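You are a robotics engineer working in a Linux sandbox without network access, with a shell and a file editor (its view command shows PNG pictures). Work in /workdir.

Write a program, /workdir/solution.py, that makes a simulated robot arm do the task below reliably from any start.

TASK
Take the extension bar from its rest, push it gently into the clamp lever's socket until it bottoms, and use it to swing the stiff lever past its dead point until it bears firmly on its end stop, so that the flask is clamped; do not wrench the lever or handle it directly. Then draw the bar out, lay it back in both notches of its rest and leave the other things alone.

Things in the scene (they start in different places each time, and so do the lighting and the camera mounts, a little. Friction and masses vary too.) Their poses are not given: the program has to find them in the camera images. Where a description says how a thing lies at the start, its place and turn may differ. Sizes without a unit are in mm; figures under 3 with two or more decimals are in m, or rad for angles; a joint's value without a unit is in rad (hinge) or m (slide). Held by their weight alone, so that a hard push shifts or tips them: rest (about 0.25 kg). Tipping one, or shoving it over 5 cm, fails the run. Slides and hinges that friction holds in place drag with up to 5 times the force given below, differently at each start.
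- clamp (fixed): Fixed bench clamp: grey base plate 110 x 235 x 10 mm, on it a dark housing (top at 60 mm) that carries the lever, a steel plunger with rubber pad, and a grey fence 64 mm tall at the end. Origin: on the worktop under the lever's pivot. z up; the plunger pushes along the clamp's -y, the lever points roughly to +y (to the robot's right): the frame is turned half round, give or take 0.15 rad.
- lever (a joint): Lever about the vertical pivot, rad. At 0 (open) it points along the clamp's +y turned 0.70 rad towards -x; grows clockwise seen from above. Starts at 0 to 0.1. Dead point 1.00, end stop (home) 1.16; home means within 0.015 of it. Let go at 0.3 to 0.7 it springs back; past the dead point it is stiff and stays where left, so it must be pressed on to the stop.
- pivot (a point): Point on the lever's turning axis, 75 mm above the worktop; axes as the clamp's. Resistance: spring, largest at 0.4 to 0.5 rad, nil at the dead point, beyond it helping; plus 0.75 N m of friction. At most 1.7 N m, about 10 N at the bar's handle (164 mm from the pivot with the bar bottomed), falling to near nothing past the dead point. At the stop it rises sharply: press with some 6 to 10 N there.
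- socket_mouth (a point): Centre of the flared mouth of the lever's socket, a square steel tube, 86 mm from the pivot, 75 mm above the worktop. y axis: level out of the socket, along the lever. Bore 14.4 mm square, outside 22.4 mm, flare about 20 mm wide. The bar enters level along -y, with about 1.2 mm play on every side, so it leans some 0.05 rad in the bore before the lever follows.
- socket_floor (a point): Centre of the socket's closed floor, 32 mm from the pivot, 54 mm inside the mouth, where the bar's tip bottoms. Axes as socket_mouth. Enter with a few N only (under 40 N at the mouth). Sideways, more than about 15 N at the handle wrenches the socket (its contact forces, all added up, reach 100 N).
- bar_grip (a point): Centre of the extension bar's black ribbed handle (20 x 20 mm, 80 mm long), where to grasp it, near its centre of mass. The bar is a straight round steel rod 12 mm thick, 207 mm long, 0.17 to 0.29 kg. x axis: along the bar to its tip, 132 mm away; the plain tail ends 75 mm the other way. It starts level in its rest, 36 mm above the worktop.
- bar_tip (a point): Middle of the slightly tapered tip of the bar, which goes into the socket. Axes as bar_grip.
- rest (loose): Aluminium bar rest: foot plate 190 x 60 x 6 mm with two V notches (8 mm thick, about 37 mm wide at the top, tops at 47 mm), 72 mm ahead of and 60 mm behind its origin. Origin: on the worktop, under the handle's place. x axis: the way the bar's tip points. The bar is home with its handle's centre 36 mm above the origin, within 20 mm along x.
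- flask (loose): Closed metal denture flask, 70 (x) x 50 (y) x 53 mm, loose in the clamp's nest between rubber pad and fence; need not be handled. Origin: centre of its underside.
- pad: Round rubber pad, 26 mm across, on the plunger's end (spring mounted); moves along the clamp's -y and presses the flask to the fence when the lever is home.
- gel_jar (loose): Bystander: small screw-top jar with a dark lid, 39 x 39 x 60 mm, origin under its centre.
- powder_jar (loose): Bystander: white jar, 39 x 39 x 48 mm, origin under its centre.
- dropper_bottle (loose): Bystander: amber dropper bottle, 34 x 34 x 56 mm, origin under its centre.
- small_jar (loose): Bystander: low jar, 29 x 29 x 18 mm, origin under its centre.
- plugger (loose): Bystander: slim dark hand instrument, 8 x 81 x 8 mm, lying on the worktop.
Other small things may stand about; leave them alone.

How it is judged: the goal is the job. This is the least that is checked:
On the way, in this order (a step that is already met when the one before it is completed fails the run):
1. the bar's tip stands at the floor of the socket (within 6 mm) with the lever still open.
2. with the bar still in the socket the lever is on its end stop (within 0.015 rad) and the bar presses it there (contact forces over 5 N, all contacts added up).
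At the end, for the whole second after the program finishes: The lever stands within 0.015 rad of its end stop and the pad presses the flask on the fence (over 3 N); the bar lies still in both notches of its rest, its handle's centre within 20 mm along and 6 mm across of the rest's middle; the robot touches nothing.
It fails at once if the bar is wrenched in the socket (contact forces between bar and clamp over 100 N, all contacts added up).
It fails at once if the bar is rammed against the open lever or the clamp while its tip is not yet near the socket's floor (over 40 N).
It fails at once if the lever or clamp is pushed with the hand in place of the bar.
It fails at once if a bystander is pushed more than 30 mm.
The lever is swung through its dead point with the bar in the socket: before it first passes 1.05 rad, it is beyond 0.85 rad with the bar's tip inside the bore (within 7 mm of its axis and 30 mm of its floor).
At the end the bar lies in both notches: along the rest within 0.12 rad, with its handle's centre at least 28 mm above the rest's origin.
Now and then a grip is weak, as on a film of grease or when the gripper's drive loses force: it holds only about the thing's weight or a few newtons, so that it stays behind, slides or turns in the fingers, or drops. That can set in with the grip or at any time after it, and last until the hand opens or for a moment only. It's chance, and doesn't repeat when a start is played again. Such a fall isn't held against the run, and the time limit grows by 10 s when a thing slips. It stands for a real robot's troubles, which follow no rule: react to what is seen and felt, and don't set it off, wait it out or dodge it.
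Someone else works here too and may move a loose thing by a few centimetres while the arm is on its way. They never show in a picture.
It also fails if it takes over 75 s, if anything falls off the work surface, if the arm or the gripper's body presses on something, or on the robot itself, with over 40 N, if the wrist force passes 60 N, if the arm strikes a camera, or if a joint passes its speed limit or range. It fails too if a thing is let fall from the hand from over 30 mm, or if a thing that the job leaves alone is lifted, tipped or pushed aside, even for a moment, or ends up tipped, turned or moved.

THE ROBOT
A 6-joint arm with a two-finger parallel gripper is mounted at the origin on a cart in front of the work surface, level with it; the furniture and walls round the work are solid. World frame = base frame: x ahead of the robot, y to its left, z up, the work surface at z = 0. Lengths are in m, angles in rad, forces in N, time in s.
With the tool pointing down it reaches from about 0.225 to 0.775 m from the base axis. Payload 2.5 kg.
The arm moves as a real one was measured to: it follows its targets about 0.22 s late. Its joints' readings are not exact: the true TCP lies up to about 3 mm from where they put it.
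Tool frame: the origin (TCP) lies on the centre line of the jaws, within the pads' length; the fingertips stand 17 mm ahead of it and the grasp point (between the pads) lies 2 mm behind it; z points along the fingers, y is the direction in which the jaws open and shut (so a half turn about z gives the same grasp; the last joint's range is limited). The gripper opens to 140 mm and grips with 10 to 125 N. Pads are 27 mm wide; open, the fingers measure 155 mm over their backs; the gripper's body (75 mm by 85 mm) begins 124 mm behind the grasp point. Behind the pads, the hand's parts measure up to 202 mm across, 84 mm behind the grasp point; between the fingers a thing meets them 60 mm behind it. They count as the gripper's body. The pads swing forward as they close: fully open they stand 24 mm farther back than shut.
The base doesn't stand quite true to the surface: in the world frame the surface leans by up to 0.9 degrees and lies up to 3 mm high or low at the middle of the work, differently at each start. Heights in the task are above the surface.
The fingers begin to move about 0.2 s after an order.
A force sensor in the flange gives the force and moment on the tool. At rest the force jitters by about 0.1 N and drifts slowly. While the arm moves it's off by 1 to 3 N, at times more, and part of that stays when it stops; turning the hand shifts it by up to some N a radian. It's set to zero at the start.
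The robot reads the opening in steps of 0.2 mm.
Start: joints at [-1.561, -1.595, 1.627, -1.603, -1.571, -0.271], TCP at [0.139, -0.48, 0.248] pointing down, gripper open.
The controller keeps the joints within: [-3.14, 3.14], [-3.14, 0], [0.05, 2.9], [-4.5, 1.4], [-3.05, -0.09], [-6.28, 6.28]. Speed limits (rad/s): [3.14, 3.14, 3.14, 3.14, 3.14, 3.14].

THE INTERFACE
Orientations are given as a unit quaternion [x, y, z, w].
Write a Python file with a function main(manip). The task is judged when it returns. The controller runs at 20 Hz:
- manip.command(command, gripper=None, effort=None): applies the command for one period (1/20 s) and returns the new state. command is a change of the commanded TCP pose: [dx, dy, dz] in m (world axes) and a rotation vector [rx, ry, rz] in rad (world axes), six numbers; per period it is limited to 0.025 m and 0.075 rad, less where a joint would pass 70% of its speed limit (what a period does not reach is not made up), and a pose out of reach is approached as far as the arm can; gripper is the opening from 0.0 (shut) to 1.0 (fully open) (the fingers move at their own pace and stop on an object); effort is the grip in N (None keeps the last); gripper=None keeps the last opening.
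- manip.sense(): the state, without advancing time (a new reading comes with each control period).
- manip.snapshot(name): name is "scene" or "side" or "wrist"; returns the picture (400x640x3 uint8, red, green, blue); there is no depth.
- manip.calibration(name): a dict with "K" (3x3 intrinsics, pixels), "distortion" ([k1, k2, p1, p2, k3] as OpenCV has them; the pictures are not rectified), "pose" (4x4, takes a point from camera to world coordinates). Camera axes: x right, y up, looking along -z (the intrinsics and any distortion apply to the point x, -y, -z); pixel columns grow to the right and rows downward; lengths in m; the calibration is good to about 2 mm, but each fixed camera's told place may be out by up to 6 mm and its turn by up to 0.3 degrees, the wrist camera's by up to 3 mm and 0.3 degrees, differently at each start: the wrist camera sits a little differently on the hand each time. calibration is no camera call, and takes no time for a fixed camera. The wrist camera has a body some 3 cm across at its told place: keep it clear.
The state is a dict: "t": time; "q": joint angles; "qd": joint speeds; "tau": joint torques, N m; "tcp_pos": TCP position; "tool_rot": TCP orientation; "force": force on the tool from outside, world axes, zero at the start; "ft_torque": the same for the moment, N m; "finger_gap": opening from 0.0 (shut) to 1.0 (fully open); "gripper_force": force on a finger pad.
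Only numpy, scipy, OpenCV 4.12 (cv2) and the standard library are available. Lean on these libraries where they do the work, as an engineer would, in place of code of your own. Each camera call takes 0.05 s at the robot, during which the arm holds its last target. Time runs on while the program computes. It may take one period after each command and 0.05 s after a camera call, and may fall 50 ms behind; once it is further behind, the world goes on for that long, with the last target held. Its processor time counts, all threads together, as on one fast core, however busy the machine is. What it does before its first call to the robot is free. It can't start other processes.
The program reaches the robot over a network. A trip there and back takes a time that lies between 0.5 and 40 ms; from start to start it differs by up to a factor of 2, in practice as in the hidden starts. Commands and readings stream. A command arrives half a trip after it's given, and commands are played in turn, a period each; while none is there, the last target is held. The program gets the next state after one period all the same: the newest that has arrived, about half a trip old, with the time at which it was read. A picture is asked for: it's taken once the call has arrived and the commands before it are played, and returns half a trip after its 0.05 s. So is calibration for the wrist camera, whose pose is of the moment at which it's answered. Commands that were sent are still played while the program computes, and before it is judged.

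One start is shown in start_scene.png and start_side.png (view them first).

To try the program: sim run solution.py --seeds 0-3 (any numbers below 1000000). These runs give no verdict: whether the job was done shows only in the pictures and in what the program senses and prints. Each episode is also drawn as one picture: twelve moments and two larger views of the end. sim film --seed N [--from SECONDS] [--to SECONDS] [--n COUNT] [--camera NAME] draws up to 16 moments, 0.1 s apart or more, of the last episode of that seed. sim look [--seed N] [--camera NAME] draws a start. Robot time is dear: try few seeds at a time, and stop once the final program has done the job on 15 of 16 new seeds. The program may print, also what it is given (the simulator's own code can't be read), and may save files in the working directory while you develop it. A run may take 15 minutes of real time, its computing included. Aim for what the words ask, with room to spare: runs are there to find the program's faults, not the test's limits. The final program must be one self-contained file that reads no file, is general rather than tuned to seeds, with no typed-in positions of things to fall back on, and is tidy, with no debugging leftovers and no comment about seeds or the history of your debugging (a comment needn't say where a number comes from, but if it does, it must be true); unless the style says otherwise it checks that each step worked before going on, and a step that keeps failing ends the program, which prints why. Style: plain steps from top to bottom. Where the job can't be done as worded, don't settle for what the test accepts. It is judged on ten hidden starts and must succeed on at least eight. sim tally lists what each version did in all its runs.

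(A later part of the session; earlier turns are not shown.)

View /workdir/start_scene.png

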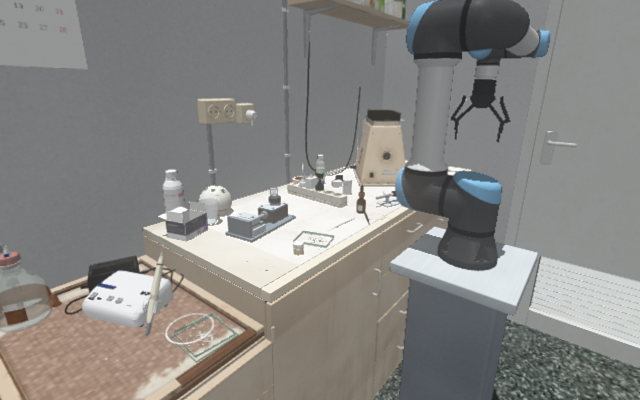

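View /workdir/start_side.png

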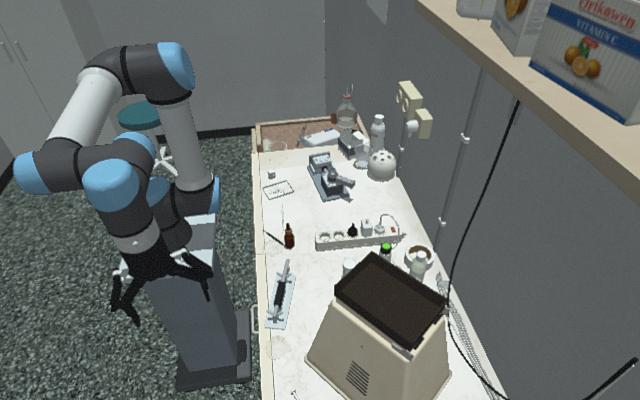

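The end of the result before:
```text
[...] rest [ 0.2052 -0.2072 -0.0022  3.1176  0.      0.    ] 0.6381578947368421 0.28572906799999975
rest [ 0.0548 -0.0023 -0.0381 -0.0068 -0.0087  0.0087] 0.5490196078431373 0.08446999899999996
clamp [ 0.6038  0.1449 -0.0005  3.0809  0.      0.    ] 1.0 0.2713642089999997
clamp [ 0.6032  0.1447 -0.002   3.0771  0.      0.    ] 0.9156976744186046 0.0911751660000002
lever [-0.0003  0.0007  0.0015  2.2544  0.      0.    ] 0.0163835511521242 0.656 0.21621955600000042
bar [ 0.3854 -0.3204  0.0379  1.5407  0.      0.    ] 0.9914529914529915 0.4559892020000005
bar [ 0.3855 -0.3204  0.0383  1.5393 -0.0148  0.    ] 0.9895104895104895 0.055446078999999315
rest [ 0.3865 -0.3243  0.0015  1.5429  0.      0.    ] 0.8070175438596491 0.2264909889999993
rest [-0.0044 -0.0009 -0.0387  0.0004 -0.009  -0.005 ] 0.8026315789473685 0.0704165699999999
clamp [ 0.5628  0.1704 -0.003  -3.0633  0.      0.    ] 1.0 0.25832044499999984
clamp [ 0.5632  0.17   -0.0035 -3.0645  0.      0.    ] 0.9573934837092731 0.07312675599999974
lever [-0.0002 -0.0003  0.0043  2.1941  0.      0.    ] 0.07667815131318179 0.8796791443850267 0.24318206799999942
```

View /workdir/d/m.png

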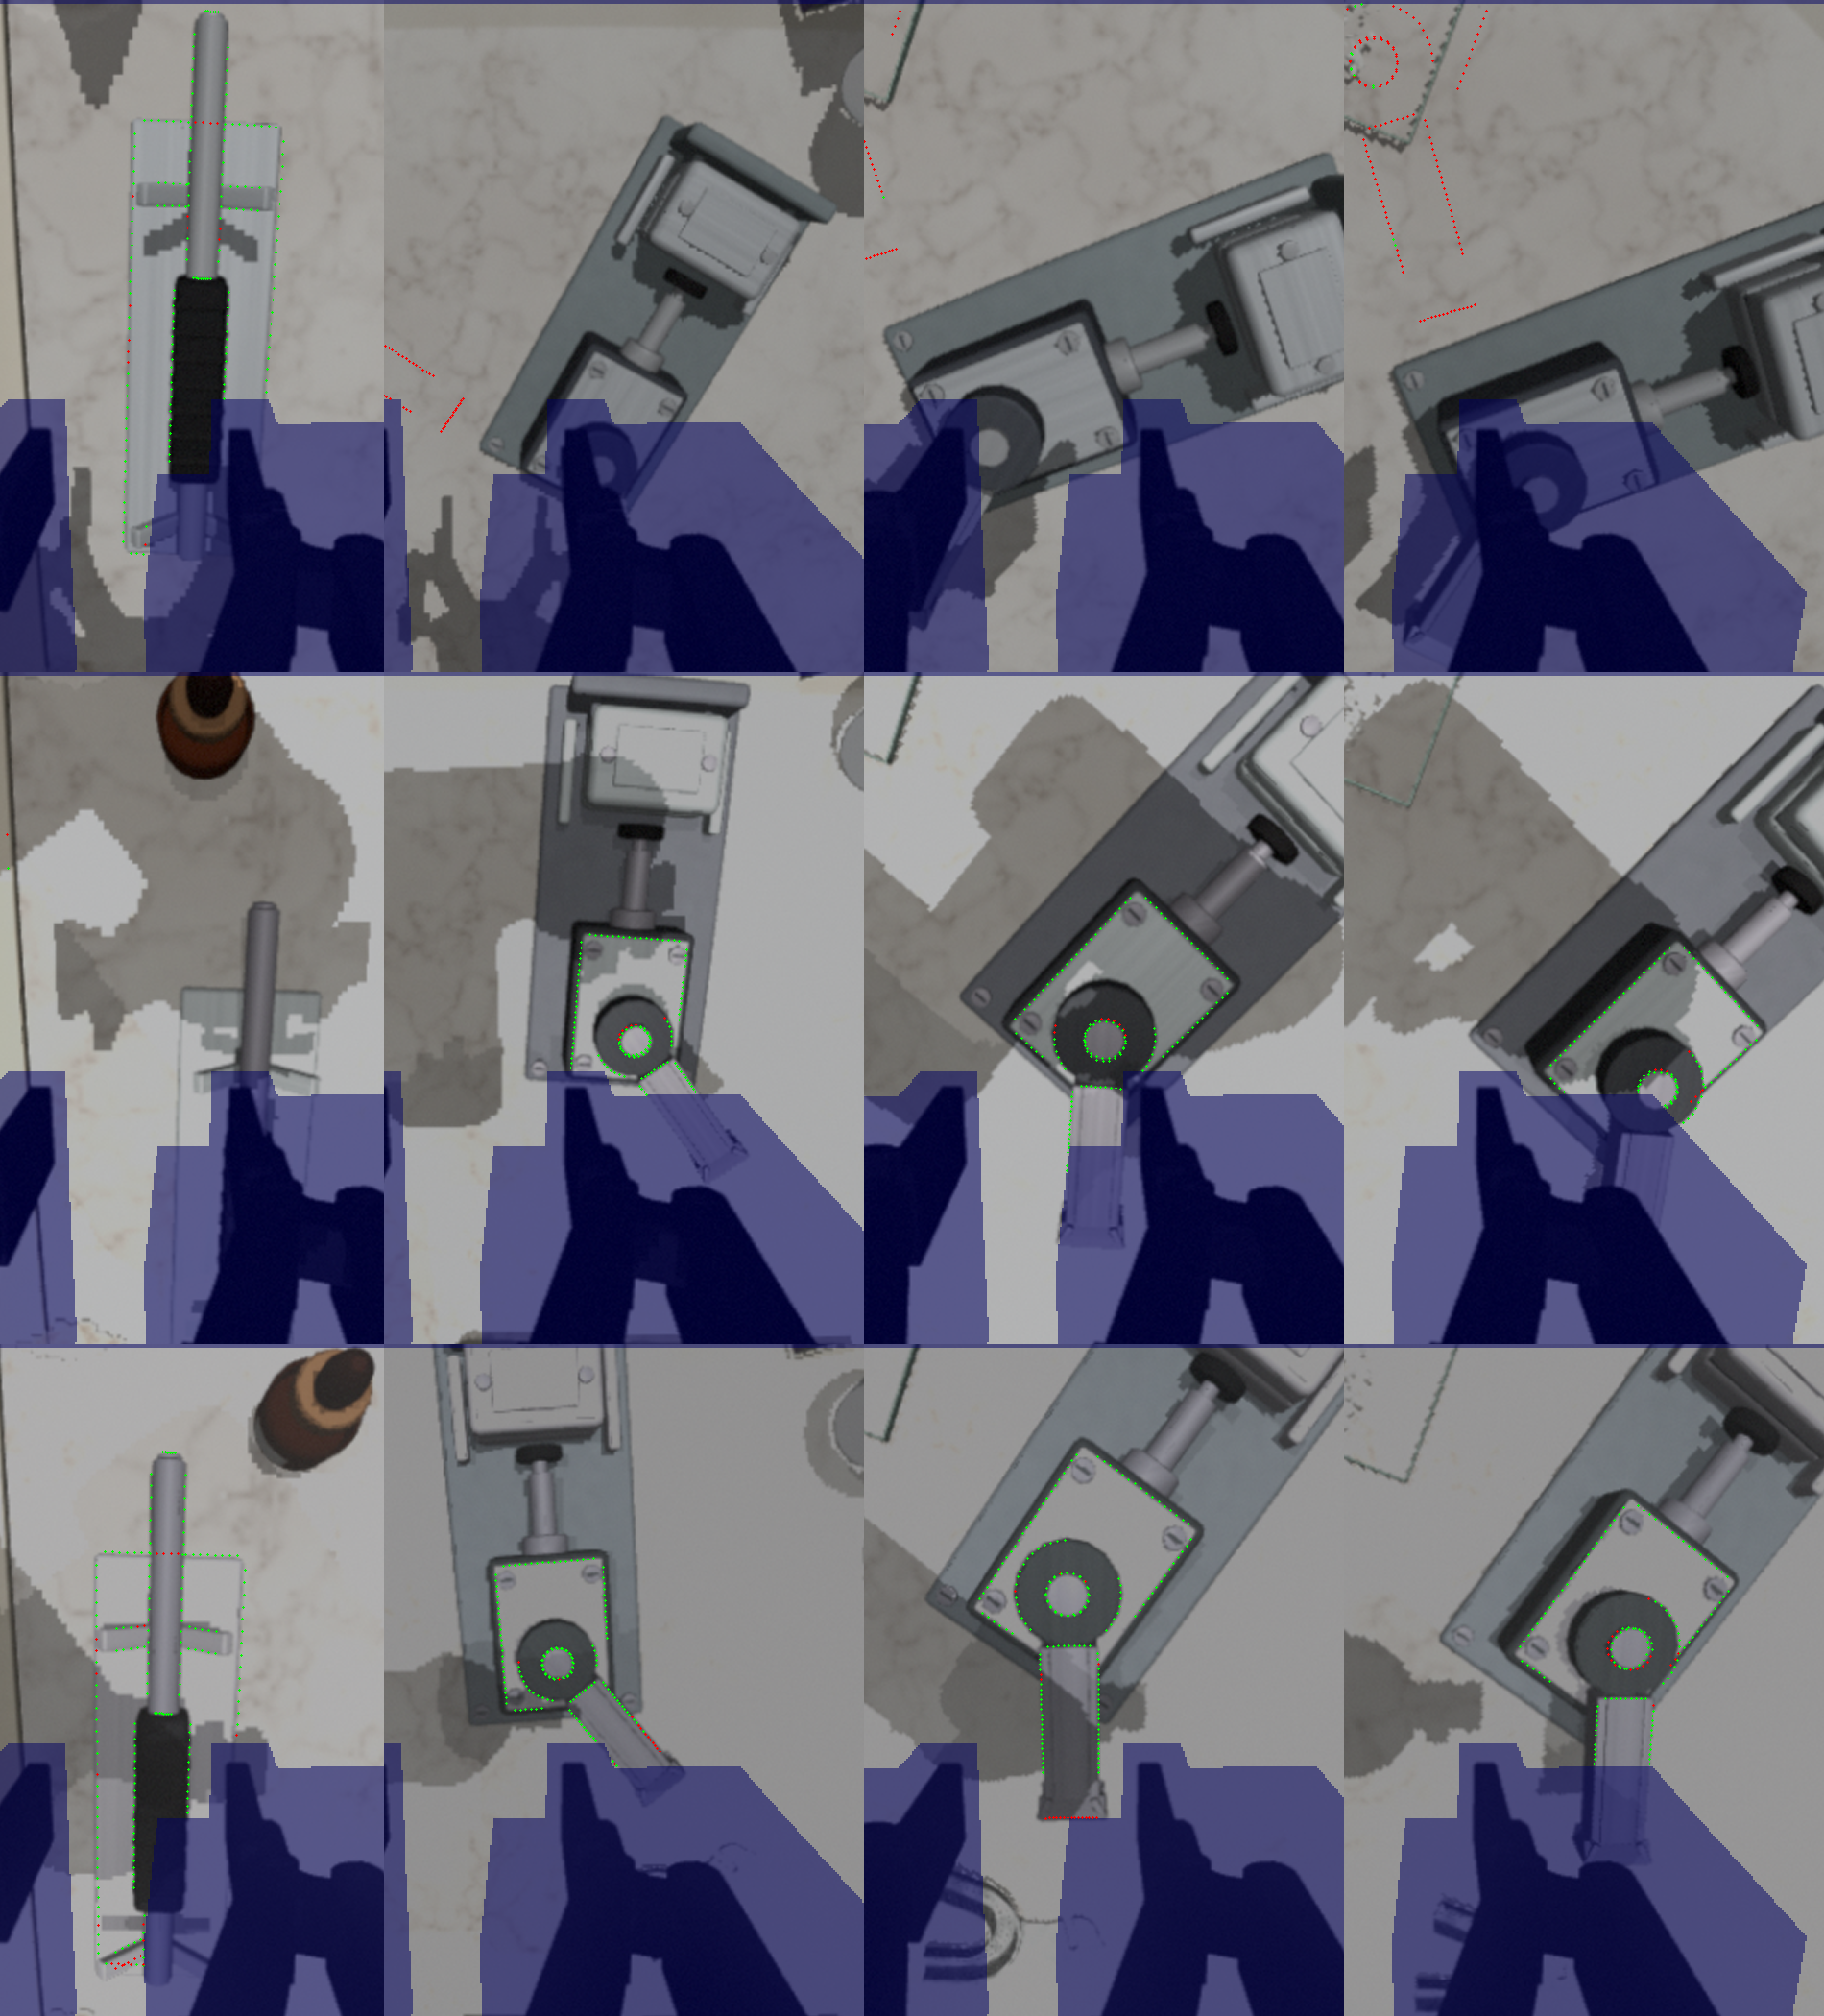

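```bash
cd /workdir; cat > rec.py <<'E'

# ---- development recorder
import pickle as _pk, os as _os, traceback as _tb
np.set_printoptions(precision=4,suppress=True,linewidth=170)
_main=main
class _Rec:
    def __init__(s,m): s.m=m; s.log=[]; s.shots=[]; s.marks=[]
    def sense(s): return s.m.sense()
    def command(s,c,gripper=None,effort=None):
        st=s.m.command(c,gripper,effort); s.log.append((np.array(c),st)); return st
    def snapshot(s,n): s.im=s.m.snapshot(n); return s.im
    def calibration(s,n):
        c=s.m.calibration(n); s.shots.append(dict(name=n,im=s.im,cal=c,st=s.m.sense())); return c
def D(*a):
    print(f"[{_R.sense()['t']:.2f}]",*[round(float(x),4) if isinstance(x,(float,np.floating)) else x for x in a]); _R.marks.append((_R.sense()['t'],a))
def main(m):
    global _R
    _R=_Rec(m); tag=int(abs(m.calibration('side')['pose'][0,3])*1e6)%100000
    print('TAG',tag)
    try: _main(_R)
    except Exception: print(_tb.format_exc())
    _pk.dump(dict(log=_R.log,shots=_R.shots,marks=_R.marks),open(f'd/r_{tag}.pkl','wb'))
E
cat > robot.py <<'E'


# ---------------------------------------------------------------- the arm

PERIOD = 0.05
FULL_GAP = 0.140
TOOL_TO_HAND = np.diag([1.0, -1, -1])


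class Failure(Exception):
    """A step that cannot be completed."""


class Arm:
    """The robot. Its hand frame is the tool frame turned over, so that z is up."""

    def __init__(self, manip):
        self.manip = manip
        self.state = manip.sense()
        self.target = self.hand

    @property
    def hand(self):
        pose = frame(*self.state["tcp_pos"])
        pose[:3, :3] = Rotation.from_quat(self.state["tool_rot"]).as_matrix() @ TOOL_TO_HAND
        return pose

    @property
    def gap(self):
        return self.state["finger_gap"] * FULL_GAP

    def step(self, target, gap=None, effort=None):
        turn = Rotation.from_matrix(target[:3, :3] @ self.target[:3, :3].T).as_rotvec()
        self.state = self.manip.command(np.r_[target[:3, 3] - self.target[:3, 3], turn],
                                        None if gap is None else gap / FULL_GAP, effort)
        self.target = target

    def wait(self, seconds, gap=None, effort=None):
        for _ in range(round(seconds / PERIOD)):
            self.step(self.target, gap, effort)

    def settle(self):
        for _ in range(14):
            if (np.linalg.norm(self.hand[:3, 3] - self.target[:3, 3]) < 0.5 * MM
                    and np.abs(self.state["qd"]).max() < 0.006):
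                break
            self.step(self.target)

    def move(self, goal, speed=0.35, settle=True):
        start = self.target
        shift = goal[:3, 3] - start[:3, 3]
        turn = Rotation.from_matrix(goal[:3, :3] @ start[:3, :3].T).as_rotvec()
        cruise = max(np.linalg.norm(shift) / speed, np.linalg.norm(turn) / 1.3)
        ramp = np.hanning(11)[1:-1]
        rate = np.convolve(np.ones(int(cruise / PERIOD) + 1), ramp)
        for share in np.cumsum(rate) / rate.sum():
            pose = frame(*(start[:3, 3] + share * shift))
            pose[:3, :3] = Rotation.from_rotvec(share * turn).as_matrix() @ start[:3, :3]
            self.step(pose)
        if settle:
            self.settle()

    def look(self):
        view = View(self.manip.snapshot("wrist"), self.manip.calibration("wrist"))
        self.state = self.manip.sense()
        half = self.gap / 2 / MM
        for side in (1, -1):
            view.hide(self.hand, (-18, 18), (side * (half - 4), side * (half + 14)), (-20, 25))
            view.hide(self.hand, (-18, 18), (side * (half - 4), side * (half + 40)), (25, 50))
            view.hide(self.hand, (-22, 22), (side * 10, side * (half + 45)), (50, 110))
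        return view
E
cat > e1.py <<'E'
def raw(a): return np.r_[a.state['force'],a.state['ft_torque']]
def main(m):
    a=Arm(m); a.step(a.target,0.055)
    a.move(frame(.40,-.15,.28,0.2),settle=False)
    a.move(frame(.53,.10,.28,np.pi/2))
    c,sc=find(a.look(),housing_edges,(.55,.15,0),.16,np.pi+np.arange(-.8,.8,.06));D('clamp',coords(c),sc)
    l=c@frame(yaw=np.pi/2+.65);V=[]
    for y in (-.055,.055):
        a.move(l@frame(.025+.082,y-.017,.125,np.pi));V.append(a.look())
    c,sc=fit(V,housing_edges,c,(.005,.005,.01,.05,0,0));D('clamp',coords(c),sc)
    l,sc=max((fit(V,lever_edges,c@frame(yaw=np.pi/2+.7-x),(.002,.002,.003,.05,0,0)) for x in (0.02,.08)),key=lambda x:x[1]);th0=np.pi/2+.7-heading(inv(c)@l);D('lever',coords(l),th0,sc)
    a.move(frame(.40,-.40,.26,np.pi/2)@frame(x=.03,y=.02))
    b,sc=find(a.look(),bar_edges,(.42,-.32,.036),.13,np.pi/2+np.arange(-.8,.8,.05));D('bar',coords(b),sc)
    V=[]
    for y,x in ((.06,-.04),(0,-.03)):
        a.move(frame(*b[:2,3],.10,heading(b))@frame(x,y));V.append(a.look())
    b,sc=fit(V,bar_edges,b,(.005,.005,.01,.05,.01,0));D('bar',coords(b),sc)
    r,sc=fit(V,rest_edges,b@frame(z=-.036),(.005,.002,.003,.02,.01,0));D('rest',coords(inv(b)@r),sc)
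    H=frame(*b[:3,3],heading(b))@frame(.012,0,.004)
    a.move(H@frame(z=.04),settle=False);a.move(H,.12);D('f',raw(a))
    a.wait(1.0,0,60);D('closed',a.gap,a.state['gripper_force'],raw(a))
    b,sc=fit([a.look()],bar_edges,b,(.003,.003,0,.02,0,0));grip=inv(a.hand)@b;D('grip',coords(grip),sc)
    def chk():
        g,sc=fit([a.look()],bar_edges,a.hand@grip,(.003,.001,.003,.005,.05,0));D('inhand',coords(inv(a.hand)@g),sc,a.gap,a.state['gripper_force'],raw(a))
    chk()
    a.move(H@frame(z=.1),.15);chk()
    S=l@frame(z=.075,yaw=np.pi)   # x into the socket, origin at pivot
    def hand(depth,y=0,z=0,yaw=0,th=0): return S@frame(yaw=-th)@frame(-.055,y,z,yaw)@frame(.055-.086+depth-.132)@inv(grip)
    a.move(frame(z=.06)@hand(-.012),.25,False);a.move(hand(-.012),.15);a.wait(.2);chk()
    z0=np.mean([(a.wait(.05),raw(a))[1] for _ in range(5)],0)
    def W():
        w=raw(a)-z0;R=a.hand[:3,:3];return np.r_[w[:3]@R,w[3:]@R]
    db=lambda x,d: np.sign(x)*max(abs(x)-d,0)
    d=-.012;y=z=yaw=0
    D('insert',z0)
    while d<.062:
        w=W()
        if w[0]<-6: break
        d+=.05*(.004 if d>.046 else .008 if d<.014 else .02)
        y+=.05*.0003*db(w[1],1.5);z+=.05*.0003*db(w[2],1.5)
        a.step(hand(d,y,z))
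    D('bottom',d,y,z,W());a.wait(.5);D(W());chk()
    if d<.045: return
    d-=.0025;a.move(hand(d,y,z));D('swing',W())
    th=0
    while th+th0<1.35:
        w=W();tq=w[5]*-1+w[1]*.152
        if th+th0>1.02 and abs(tq)>1.3 or abs(w[1])>25: break
        th+=.05*(.15 if .1<th and th+th0<1.05 else .05)
        yaw+=.05*.02*db(w[5]-.025*w[1],.05);z+=.05*.0003*db(w[2],1.5);d+=.05*.0003*db(w[0],2.5)
        a.step(hand(d,y,z,yaw,th))
        if len(_R.log)%6==0: D(th+th0,yaw,z,d,w,tq,a.gap)
    a.wait(.5);D('stop',th+th0,W());chk()
    for i in range(60):
        w=W();tq=w[5]*-1+w[1]*.152
        th-=.05*.04
        a.step(hand(d,y,z,yaw,th))
        if i%3==0: D(th+th0,w,tq)
        if abs(tq)<.25:break
    a.wait(.4);D('out',W())
    while d>-.015:
        w=W();d-=.05*.02;y+=.05*.0003*db(w[1],1.5);z+=.05*.0003*db(w[2],1.5);a.step(hand(d,y,z,yaw,th))
    a.settle();chk()
    a.move(frame(z=.06)@a.target);a.move(frame(z=.06)@l@frame(yaw=th0-1.16)@frame(.107,.04,.075,np.pi));v=a.look()
    l2,sc=fit([v],lever_edges,l@frame(yaw=th0-1.16),(.003,.003,0,.05,0,0));D('final lever',th0-heading(inv(l)@l2),coords(inv(l)@l2),sc)
    a.move(H@frame(z=.09),.25);a.look();a.move(H@frame(z=.035));chk();a.move(H,.05);D('placed',raw(a));a.wait(.8,.055);a.move(H@frame(z=.08));a.look()
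E
cat vision.py robot.py e1.py rec.py > x1.py; sim run x1.py --seeds 2-3
```

```text
seed 2: stopped at 19.08 s: the force at the wrist passed 60 N (19.08 s, 0.44 s of it while the program computed)
  peaks (forces smoothed over 0.04 s; joint_speed as a share of its limit): {'wrist_N': 62.89, 'joint_speed': 0.28}
  printed:
    TAG 3546
    [3.97] clamp [ 0.5869  0.0895 -0.0009  2.6452  0.      0.    ] 1.0
    [6.88] clamp [ 0.5872  0.0887 -0.0018  2.6452  0.      0.    ] 0.9357
    [6.97] lever [ 0.587   0.0883  0.0014 -1.3943  0.      0.    ] 0.0271 0.9449
    [9.41] bar [ 0.3997 -0.2872  0.0311  1.5284  0.      0.    ] 0.8889
    [12.07] bar [ 0.3999 -0.2873  0.032   1.5357 -0.026   0.    ] 0.8768
    [12.13] rest [-0.0029  0.0005 -0.0361  0.0044 -0.0026  0.    ] 0.8145
    [13.88] f [-2.9616  2.6118 -0.1699 -0.0125 -0.0265  0.0284]
    [14.88] closed 0.0174 60.0076 [-4.3295  2.8747  3.1238  0.1667  0.333   0.0361]
    [14.94] grip [-0.0124 -0.0004 -0.0042 -0.0058 -0.0264  0.0003] 0.7971
    [15.00] inhand [-0.0124 -0.0005 -0.0044 -0.0061 -0.0397  0.0003] 0.8235 0.0174 60.0074 [-4.081   3.0619  3.3972  0.1614  0.3242  0.0328]
    [16.66] inhand [-0.0124 -0.0004 -0.0045 -0.0059 -0.0393  0.0003] 0.8235 0.0174 59.3861 [-3.0703  2.7277 -2.9488 -0.0094 -0.0271  0.0263]
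seed 3: ran (58.64 s, 0.41 s of it while the program computed)
  peaks (forces smoothed over 0.04 s; joint_speed as a share of its limit): {'wrist_N': 16.53, 'joint_speed': 0.32}
  printed:
    TAG 68568
    [3.96] clamp [ 0.53    0.2487 -0.0053  2.8367  0.      0.    ] 1.0
    [6.82] clamp [ 0.5317  0.2483 -0.0023  2.8396  0.      0.    ] 0.8686
    [6.89] lever [ 0.531   0.2476  0.0024 -1.2093  0.      0.    ] 0.0365 0.8051
    [9.67] bar [ 0.3955 -0.3876  0.0309  1.7867  0.      0.    ] 0.9649
    [12.33] bar [ 0.3961 -0.3876  0.0314  1.7867 -0.0033  0.    ] 0.9151
    [12.39] rest [ 0.001  -0.0001 -0.0366  0.0054  0.0277  0.    ] 0.8259
    [14.14] f [-2.8295 -2.5813 -0.2368 -0.0285  0.0306  0.0241]
    [15.14] closed 0.0174 59.9978 [-2.7623 -1.6703  1.7462  0.2242 -0.0563  0.0602]
    [15.19] grip [-0.0124  0.0001 -0.0041 -0.0013 -0.0035  0.0003] 0.971
    [15.25] inhand [-0.0127  0.     -0.0044 -0.0025 -0.0228  0.0003] 0.9855 0.0174 59.9971 [-2.7444 -1.5302  1.9353  0.2229 -0.075   0.0544]
    [16.85] inhand [-0.0128  0.0001 -0.0045 -0.0024 -0.0197  0.0003] 0.9855 0.0174 59.6628 [-3.1704 -2.9495 -3.3648 -0.0411  0.0236  0.0197]
    [20.71] inhand [-0.0128  0.0001 -0.0046 -0.002  -0.0197  0.0003] 0.6957 0.0174 59.6415 [-2.6798 -3.1761 -2.3819 -0.0314  0.0217  0.0253]
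    [20.96] insert [-2.8545 -3.0742 -2.4816 -0.0312  0.0224  0.0301]
    [28.21] bottom 0.0558 0.0 0.0 [-7.021   0.447  -0.5481  0.1203  1.9345  0.0391]
    [28.71] [-10.3824   0.3662  -0.6914   0.1839   3.1362   0.0578]
    [28.77] inhand [-0.0044 -0.0003  0.0137 -0.02   -0.1939  0.0004] 0.7077 0.0174 59.585 [  0.5417 -13.132   -3.0695  -3.0523  -0.9186   0.0949]
    [29.42] swing [-0.2234 -0.3538 -0.2981 -0.0099 -0.0459 -0.0011]
    [29.52] 0.0415 0.0 0.0 0.0533 [-0.2949 -0.2032 -0.4105 -0.0106 -0.0373 -0.0123] -0.0186 0.0174
    [29.82] 0.0565 0.0 0.0 0.0533 [-0.0651 -1.0481 -0.6491 -0.0767  0.0272 -0.026 ] -0.1333 0.0174
    [30.12] 0.0715 -0.0 0.0 0.0533 [-0.234  -2.4771 -0.4263 -0.6427  0.0789 -0.1543] -0.2222 0.0174
    [30.42] 0.0865 -0.001 -0.0 0.0533 [-0.537  -7.3026 -2.7326 -2.1264  0.2519 -0.4773] -0.6327 0.0174
    [30.72] 0.1015 -0.0032 -0.0002 0.0533 [ -0.3641 -11.635   -3.4492  -3.618    0.3539  -0.7976] -0.9709 0.0174
    [31.02] 0.1165 -0.0064 -0.0004 0.0533 [ -0.0133 -14.2582  -3.057   -4.4606   0.3337  -0.9385] -1.2287 0.0174
    [31.32] 0.1315 -0.0094 -0.0005 0.0533 [ -0.0808 -14.2418  -3.2179  -4.4504   0.2657  -0.896 ] -1.2688 0.0174
    [31.62] 0.1665 -0.0122 -0.0007 0.0533 [ -0.0539 -14.4317  -2.3206  -4.4943   0.2028  -0.8513] -1.3423 0.0174
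    [31.92] 0.2115 -0.0147 -0.0007 0.0533 [  0.2565 -14.698   -2.8084  -4.6395   0.1317  -0.8128] -1.4213 0.0174
    [32.22] 0.2565 -0.0168 -0.0009 0.0533 [  0.7501 -14.8309  -2.8815  -4.7575   0.0283  -0.7479] -1.5064 0.0174
    [32.52] 0.3015 -0.0186 -0.001 0.0533 [  1.1051 -14.9632  -2.4701  -4.889   -0.0686  -0.7121] -1.5623 0.0174
    [32.82] 0.3465 -0.0201 -0.0011 0.0533 [  1.5663 -15.7455  -2.3995  -4.9909  -0.1531  -0.6715] -1.7218 0.0174
    [33.12] 0.3915 -0.0213 -0.0011 0.0533 [  2.0548 -16.0475  -1.9208  -5.111   -0.2332  -0.637 ] -1.8023 0.0174
    [33.42] 0.4365 -0.0223 -0.0012 0.0533 [  1.307  -16.1344  -2.2242  -5.1916  -0.2919  -0.5932] -1.8592 0.0174
    [33.72] 0.4815 -0.023 -0.0013 0.0533 [  2.6043 -16.324   -3.0447  -5.2268  -0.375   -0.5496] -1.9316 0.0174
    [34.02] 0.5265 -0.0235 -0.0014 0.0533 [  2.9313 -16.09    -2.0467  -5.2107  -0.5153  -0.5216] -1.9241 0.0174
    [34.32] 0.5715 -0.0238 -0.0014 0.0533 [  2.7501 -16.3891  -2.1462  -5.1688  -0.5441  -0.4908] -2.0004 0.0174
    [34.62] 0.6165 -0.024 -0.0015 0.0534 [  2.5037 -15.8675  -2.3741  -5.1006  -0.5011  -0.4529] -1.959 0.0174
    [34.92] 0.6615 -0.024 -0.0015 0.0534 [  2.1353 -15.0108  -1.8808  -4.998   -0.4475  -0.4372] -1.8444 0.0174
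    [35.22] 0.7065 -0.0241 -0.0015 0.0534 [  1.9999 -14.6402  -1.7147  -4.9121  -0.4254  -0.42  ] -1.8053 0.0174
    [35.52] 0.7515 -0.0241 -0.0015 0.0534 [  2.6419 -14.5718  -1.1311  -4.8007  -0.4319  -0.4107] -1.8042 0.0174
    [35.82] 0.7965 -0.0241 -0.0015 0.0534 [  2.4124 -14.2263  -1.0768  -4.6773  -0.4002  -0.404 ] -1.7584 0.0174
    [36.12] 0.8415 -0.0241 -0.0015 0.0534 [  2.1907 -13.3494  -1.0693  -4.4736  -0.3718  -0.3886] -1.6406 0.0174
    [36.42] 0.8865 -0.0243 -0.0015 0.0534 [  2.5638 -12.1318  -0.6985  -4.2411  -0.3526  -0.3766] -1.4675 0.0174
    [36.72] 0.9315 -0.0245 -0.0015 0.0534 [  1.9295 -11.2253  -0.4243  -3.9999  -0.3029  -0.3757] -1.3305 0.0174
    [37.02] 0.9765 -0.0248 -0.0015 0.0534 [  2.0656 -10.8172  -0.1411  -3.708   -0.2493  -0.3681] -1.2761 0.0174
    [37.32] 1.0215 -0.0251 -0.0015 0.0534 [ 1.6064 -9.8989  0.2357 -3.4056 -0.204  -0.3584] -1.1462 0.0174
    [37.62] 1.0565 -0.0255 -0.0015 0.0534 [ 1.4454 -8.2882  0.202  -3.0621 -0.1522 -0.3381] -0.9217 0.0174
    [37.92] 1.0715 -0.0261 -0.0015 0.0534 [ 1.4867 -7.3133  0.1799 -2.8136 -0.1746 -0.3296] -0.782 0.0174
    [38.22] 1.0865 -0.0266 -0.0015 0.0534 [ 0.8496 -7.3731  0.0906 -2.674  -0.1716 -0.3232] -0.7975 0.0174
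    [38.52] 1.1015 -0.0272 -0.0015 0.0534 [ 0.9898 -7.0671  0.528  -2.5392 -0.1531 -0.3122] -0.762 0.0174
    [38.82] 1.1165 -0.0277 -0.0015 0.0534 [ 1.2101 -6.1657  0.6298 -2.4125 -0.1501 -0.3024] -0.6347 0.0174
    [39.12] 1.1315 -0.0282 -0.0015 0.0534 [ 1.3303 -5.7233  1.3702 -2.278  -0.1487 -0.2778] -0.5922 0.0174
    [39.42] 1.1465 -0.0288 -0.0015 0.0534 [ 1.7518 -4.9927  1.0377 -2.1489 -0.136  -0.2723] -0.4866 0.0174
    [39.72] 1.1615 -0.0293 -0.0015 0.0534 [ 1.0643 -4.9228  1.2008 -2.0305 -0.1248 -0.2736] -0.4746 0.0174
    [40.02] 1.1765 -0.0298 -0.0015 0.0534 [ 0.4736 -4.6322  1.1713 -1.9004 -0.1035 -0.2501] -0.454 0.0174
    [40.32] 1.1915 -0.0304 -0.0015 0.0534 [ 1.0442 -4.0039  0.9533 -1.7791 -0.0991 -0.2457] -0.3629 0.0174
    [40.62] 1.2065 -0.0309 -0.0015 0.0534 [ 0.3039 -3.7176  1.035  -1.6541 -0.085  -0.2261] -0.339 0.0174
    [40.92] 1.2215 -0.0313 -0.0015 0.0534 [ 0.9997 -4.7604  1.1414 -2.1816 -0.1241 -0.2123] -0.5112 0.0174
    [41.67] stop 1.234 [  2.6373 -14.243   -2.6744  -5.1378  -0.4433  -0.0503]
    [41.72] inhand [-0.0124 -0.0003 -0.0037 -0.0032 -0.0281  0.0003] 0.6232 0.0174 59.6556 [  8.4347 -12.1162  -5.0784  -3.6722  -3.6494  -0.0024]
    [41.77] 1.232 [  2.7632 -14.1867  -2.6549  -5.1518  -0.4428  -0.0501] -2.1063
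    [41.92] 1.226 [  2.6913 -13.9969  -2.116   -5.0184  -0.3929  -0.1193] -2.0082
    [42.07] 1.22 [  1.9958 -11.928   -1.6029  -4.4365  -0.3027  -0.1778] -1.6353
    [42.22] 1.214 [ 1.6266 -9.7029 -0.9352 -3.6598 -0.2059 -0.1987] -1.2762
    [42.37] 1.208 [ 1.64   -7.2005 -0.5734 -2.9291 -0.1175 -0.2355] -0.859
    [42.52] 1.202 [ 0.948  -5.0204 -0.0328 -2.2231 -0.0487 -0.2399] -0.5232
    [42.67] 1.196 [ 0.9257 -2.8212  1.0972 -1.5814  0.0028 -0.2216] -0.2072
    [43.07] out [ 0.3359 -0.5846  1.3769 -0.7393  0.0444 -0.167 ]
    [46.98] inhand [-0.0128  0.     -0.0045 -0.0011 -0.0189  0.0003] 0.7971 0.0174 59.9081 [-2.5963 -1.1523 -2.6183 -0.0006  0.022  -0.0008]
    [49.52] final lever 1.1766 [-0.0005 -0.0002  0.     -1.14    0.      0.    ] 0.8632
    [53.84] inhand [-0.0126  0.0001 -0.0044 -0.0026 -0.022   0.0003] 1.0 0.0174 59.9031 [-2.8474 -3.076  -2.3145 -0.0421  0.0261  0.0257]
    [55.24] placed [-2.7019 -1.273   1.5844  0.3777  0.1174  0.0317]
seed 2 drawn, picture: /workdir/pics/film_8_2.png
seed 3 drawn, picture: /workdir/pics/film_8_3.png
2 run
```

View /workdir/pics/film_8_2.png

```bash
cd /workdir; sim film --seed 2 --from 17.8 --to 19.1 --n 6 --camera side; ls d
```

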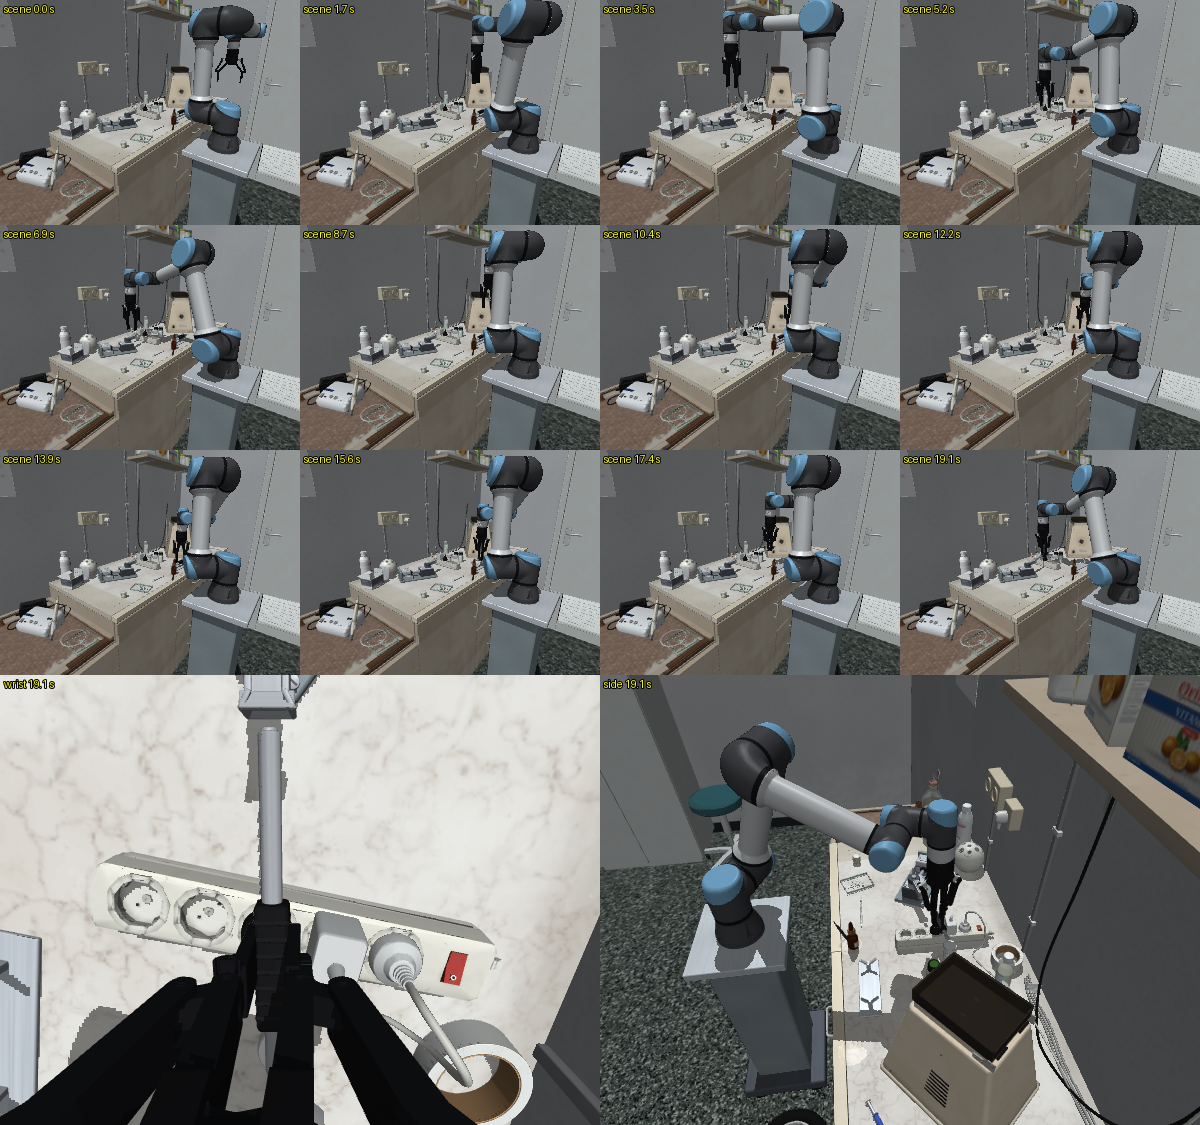

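```text
picture: /workdir/pics/part_0_2.png
m.png
m0.png
m1.png
m2.png
p1_20234.pkl
p1_20241.pkl
p1_20247.pkl
r_68568.pkl
s_50858_scene.png
s_50858_side.png
s_50858_wrist.png
s_50915_scene.png
s_50915_side.png
s_50915_wrist.png
```

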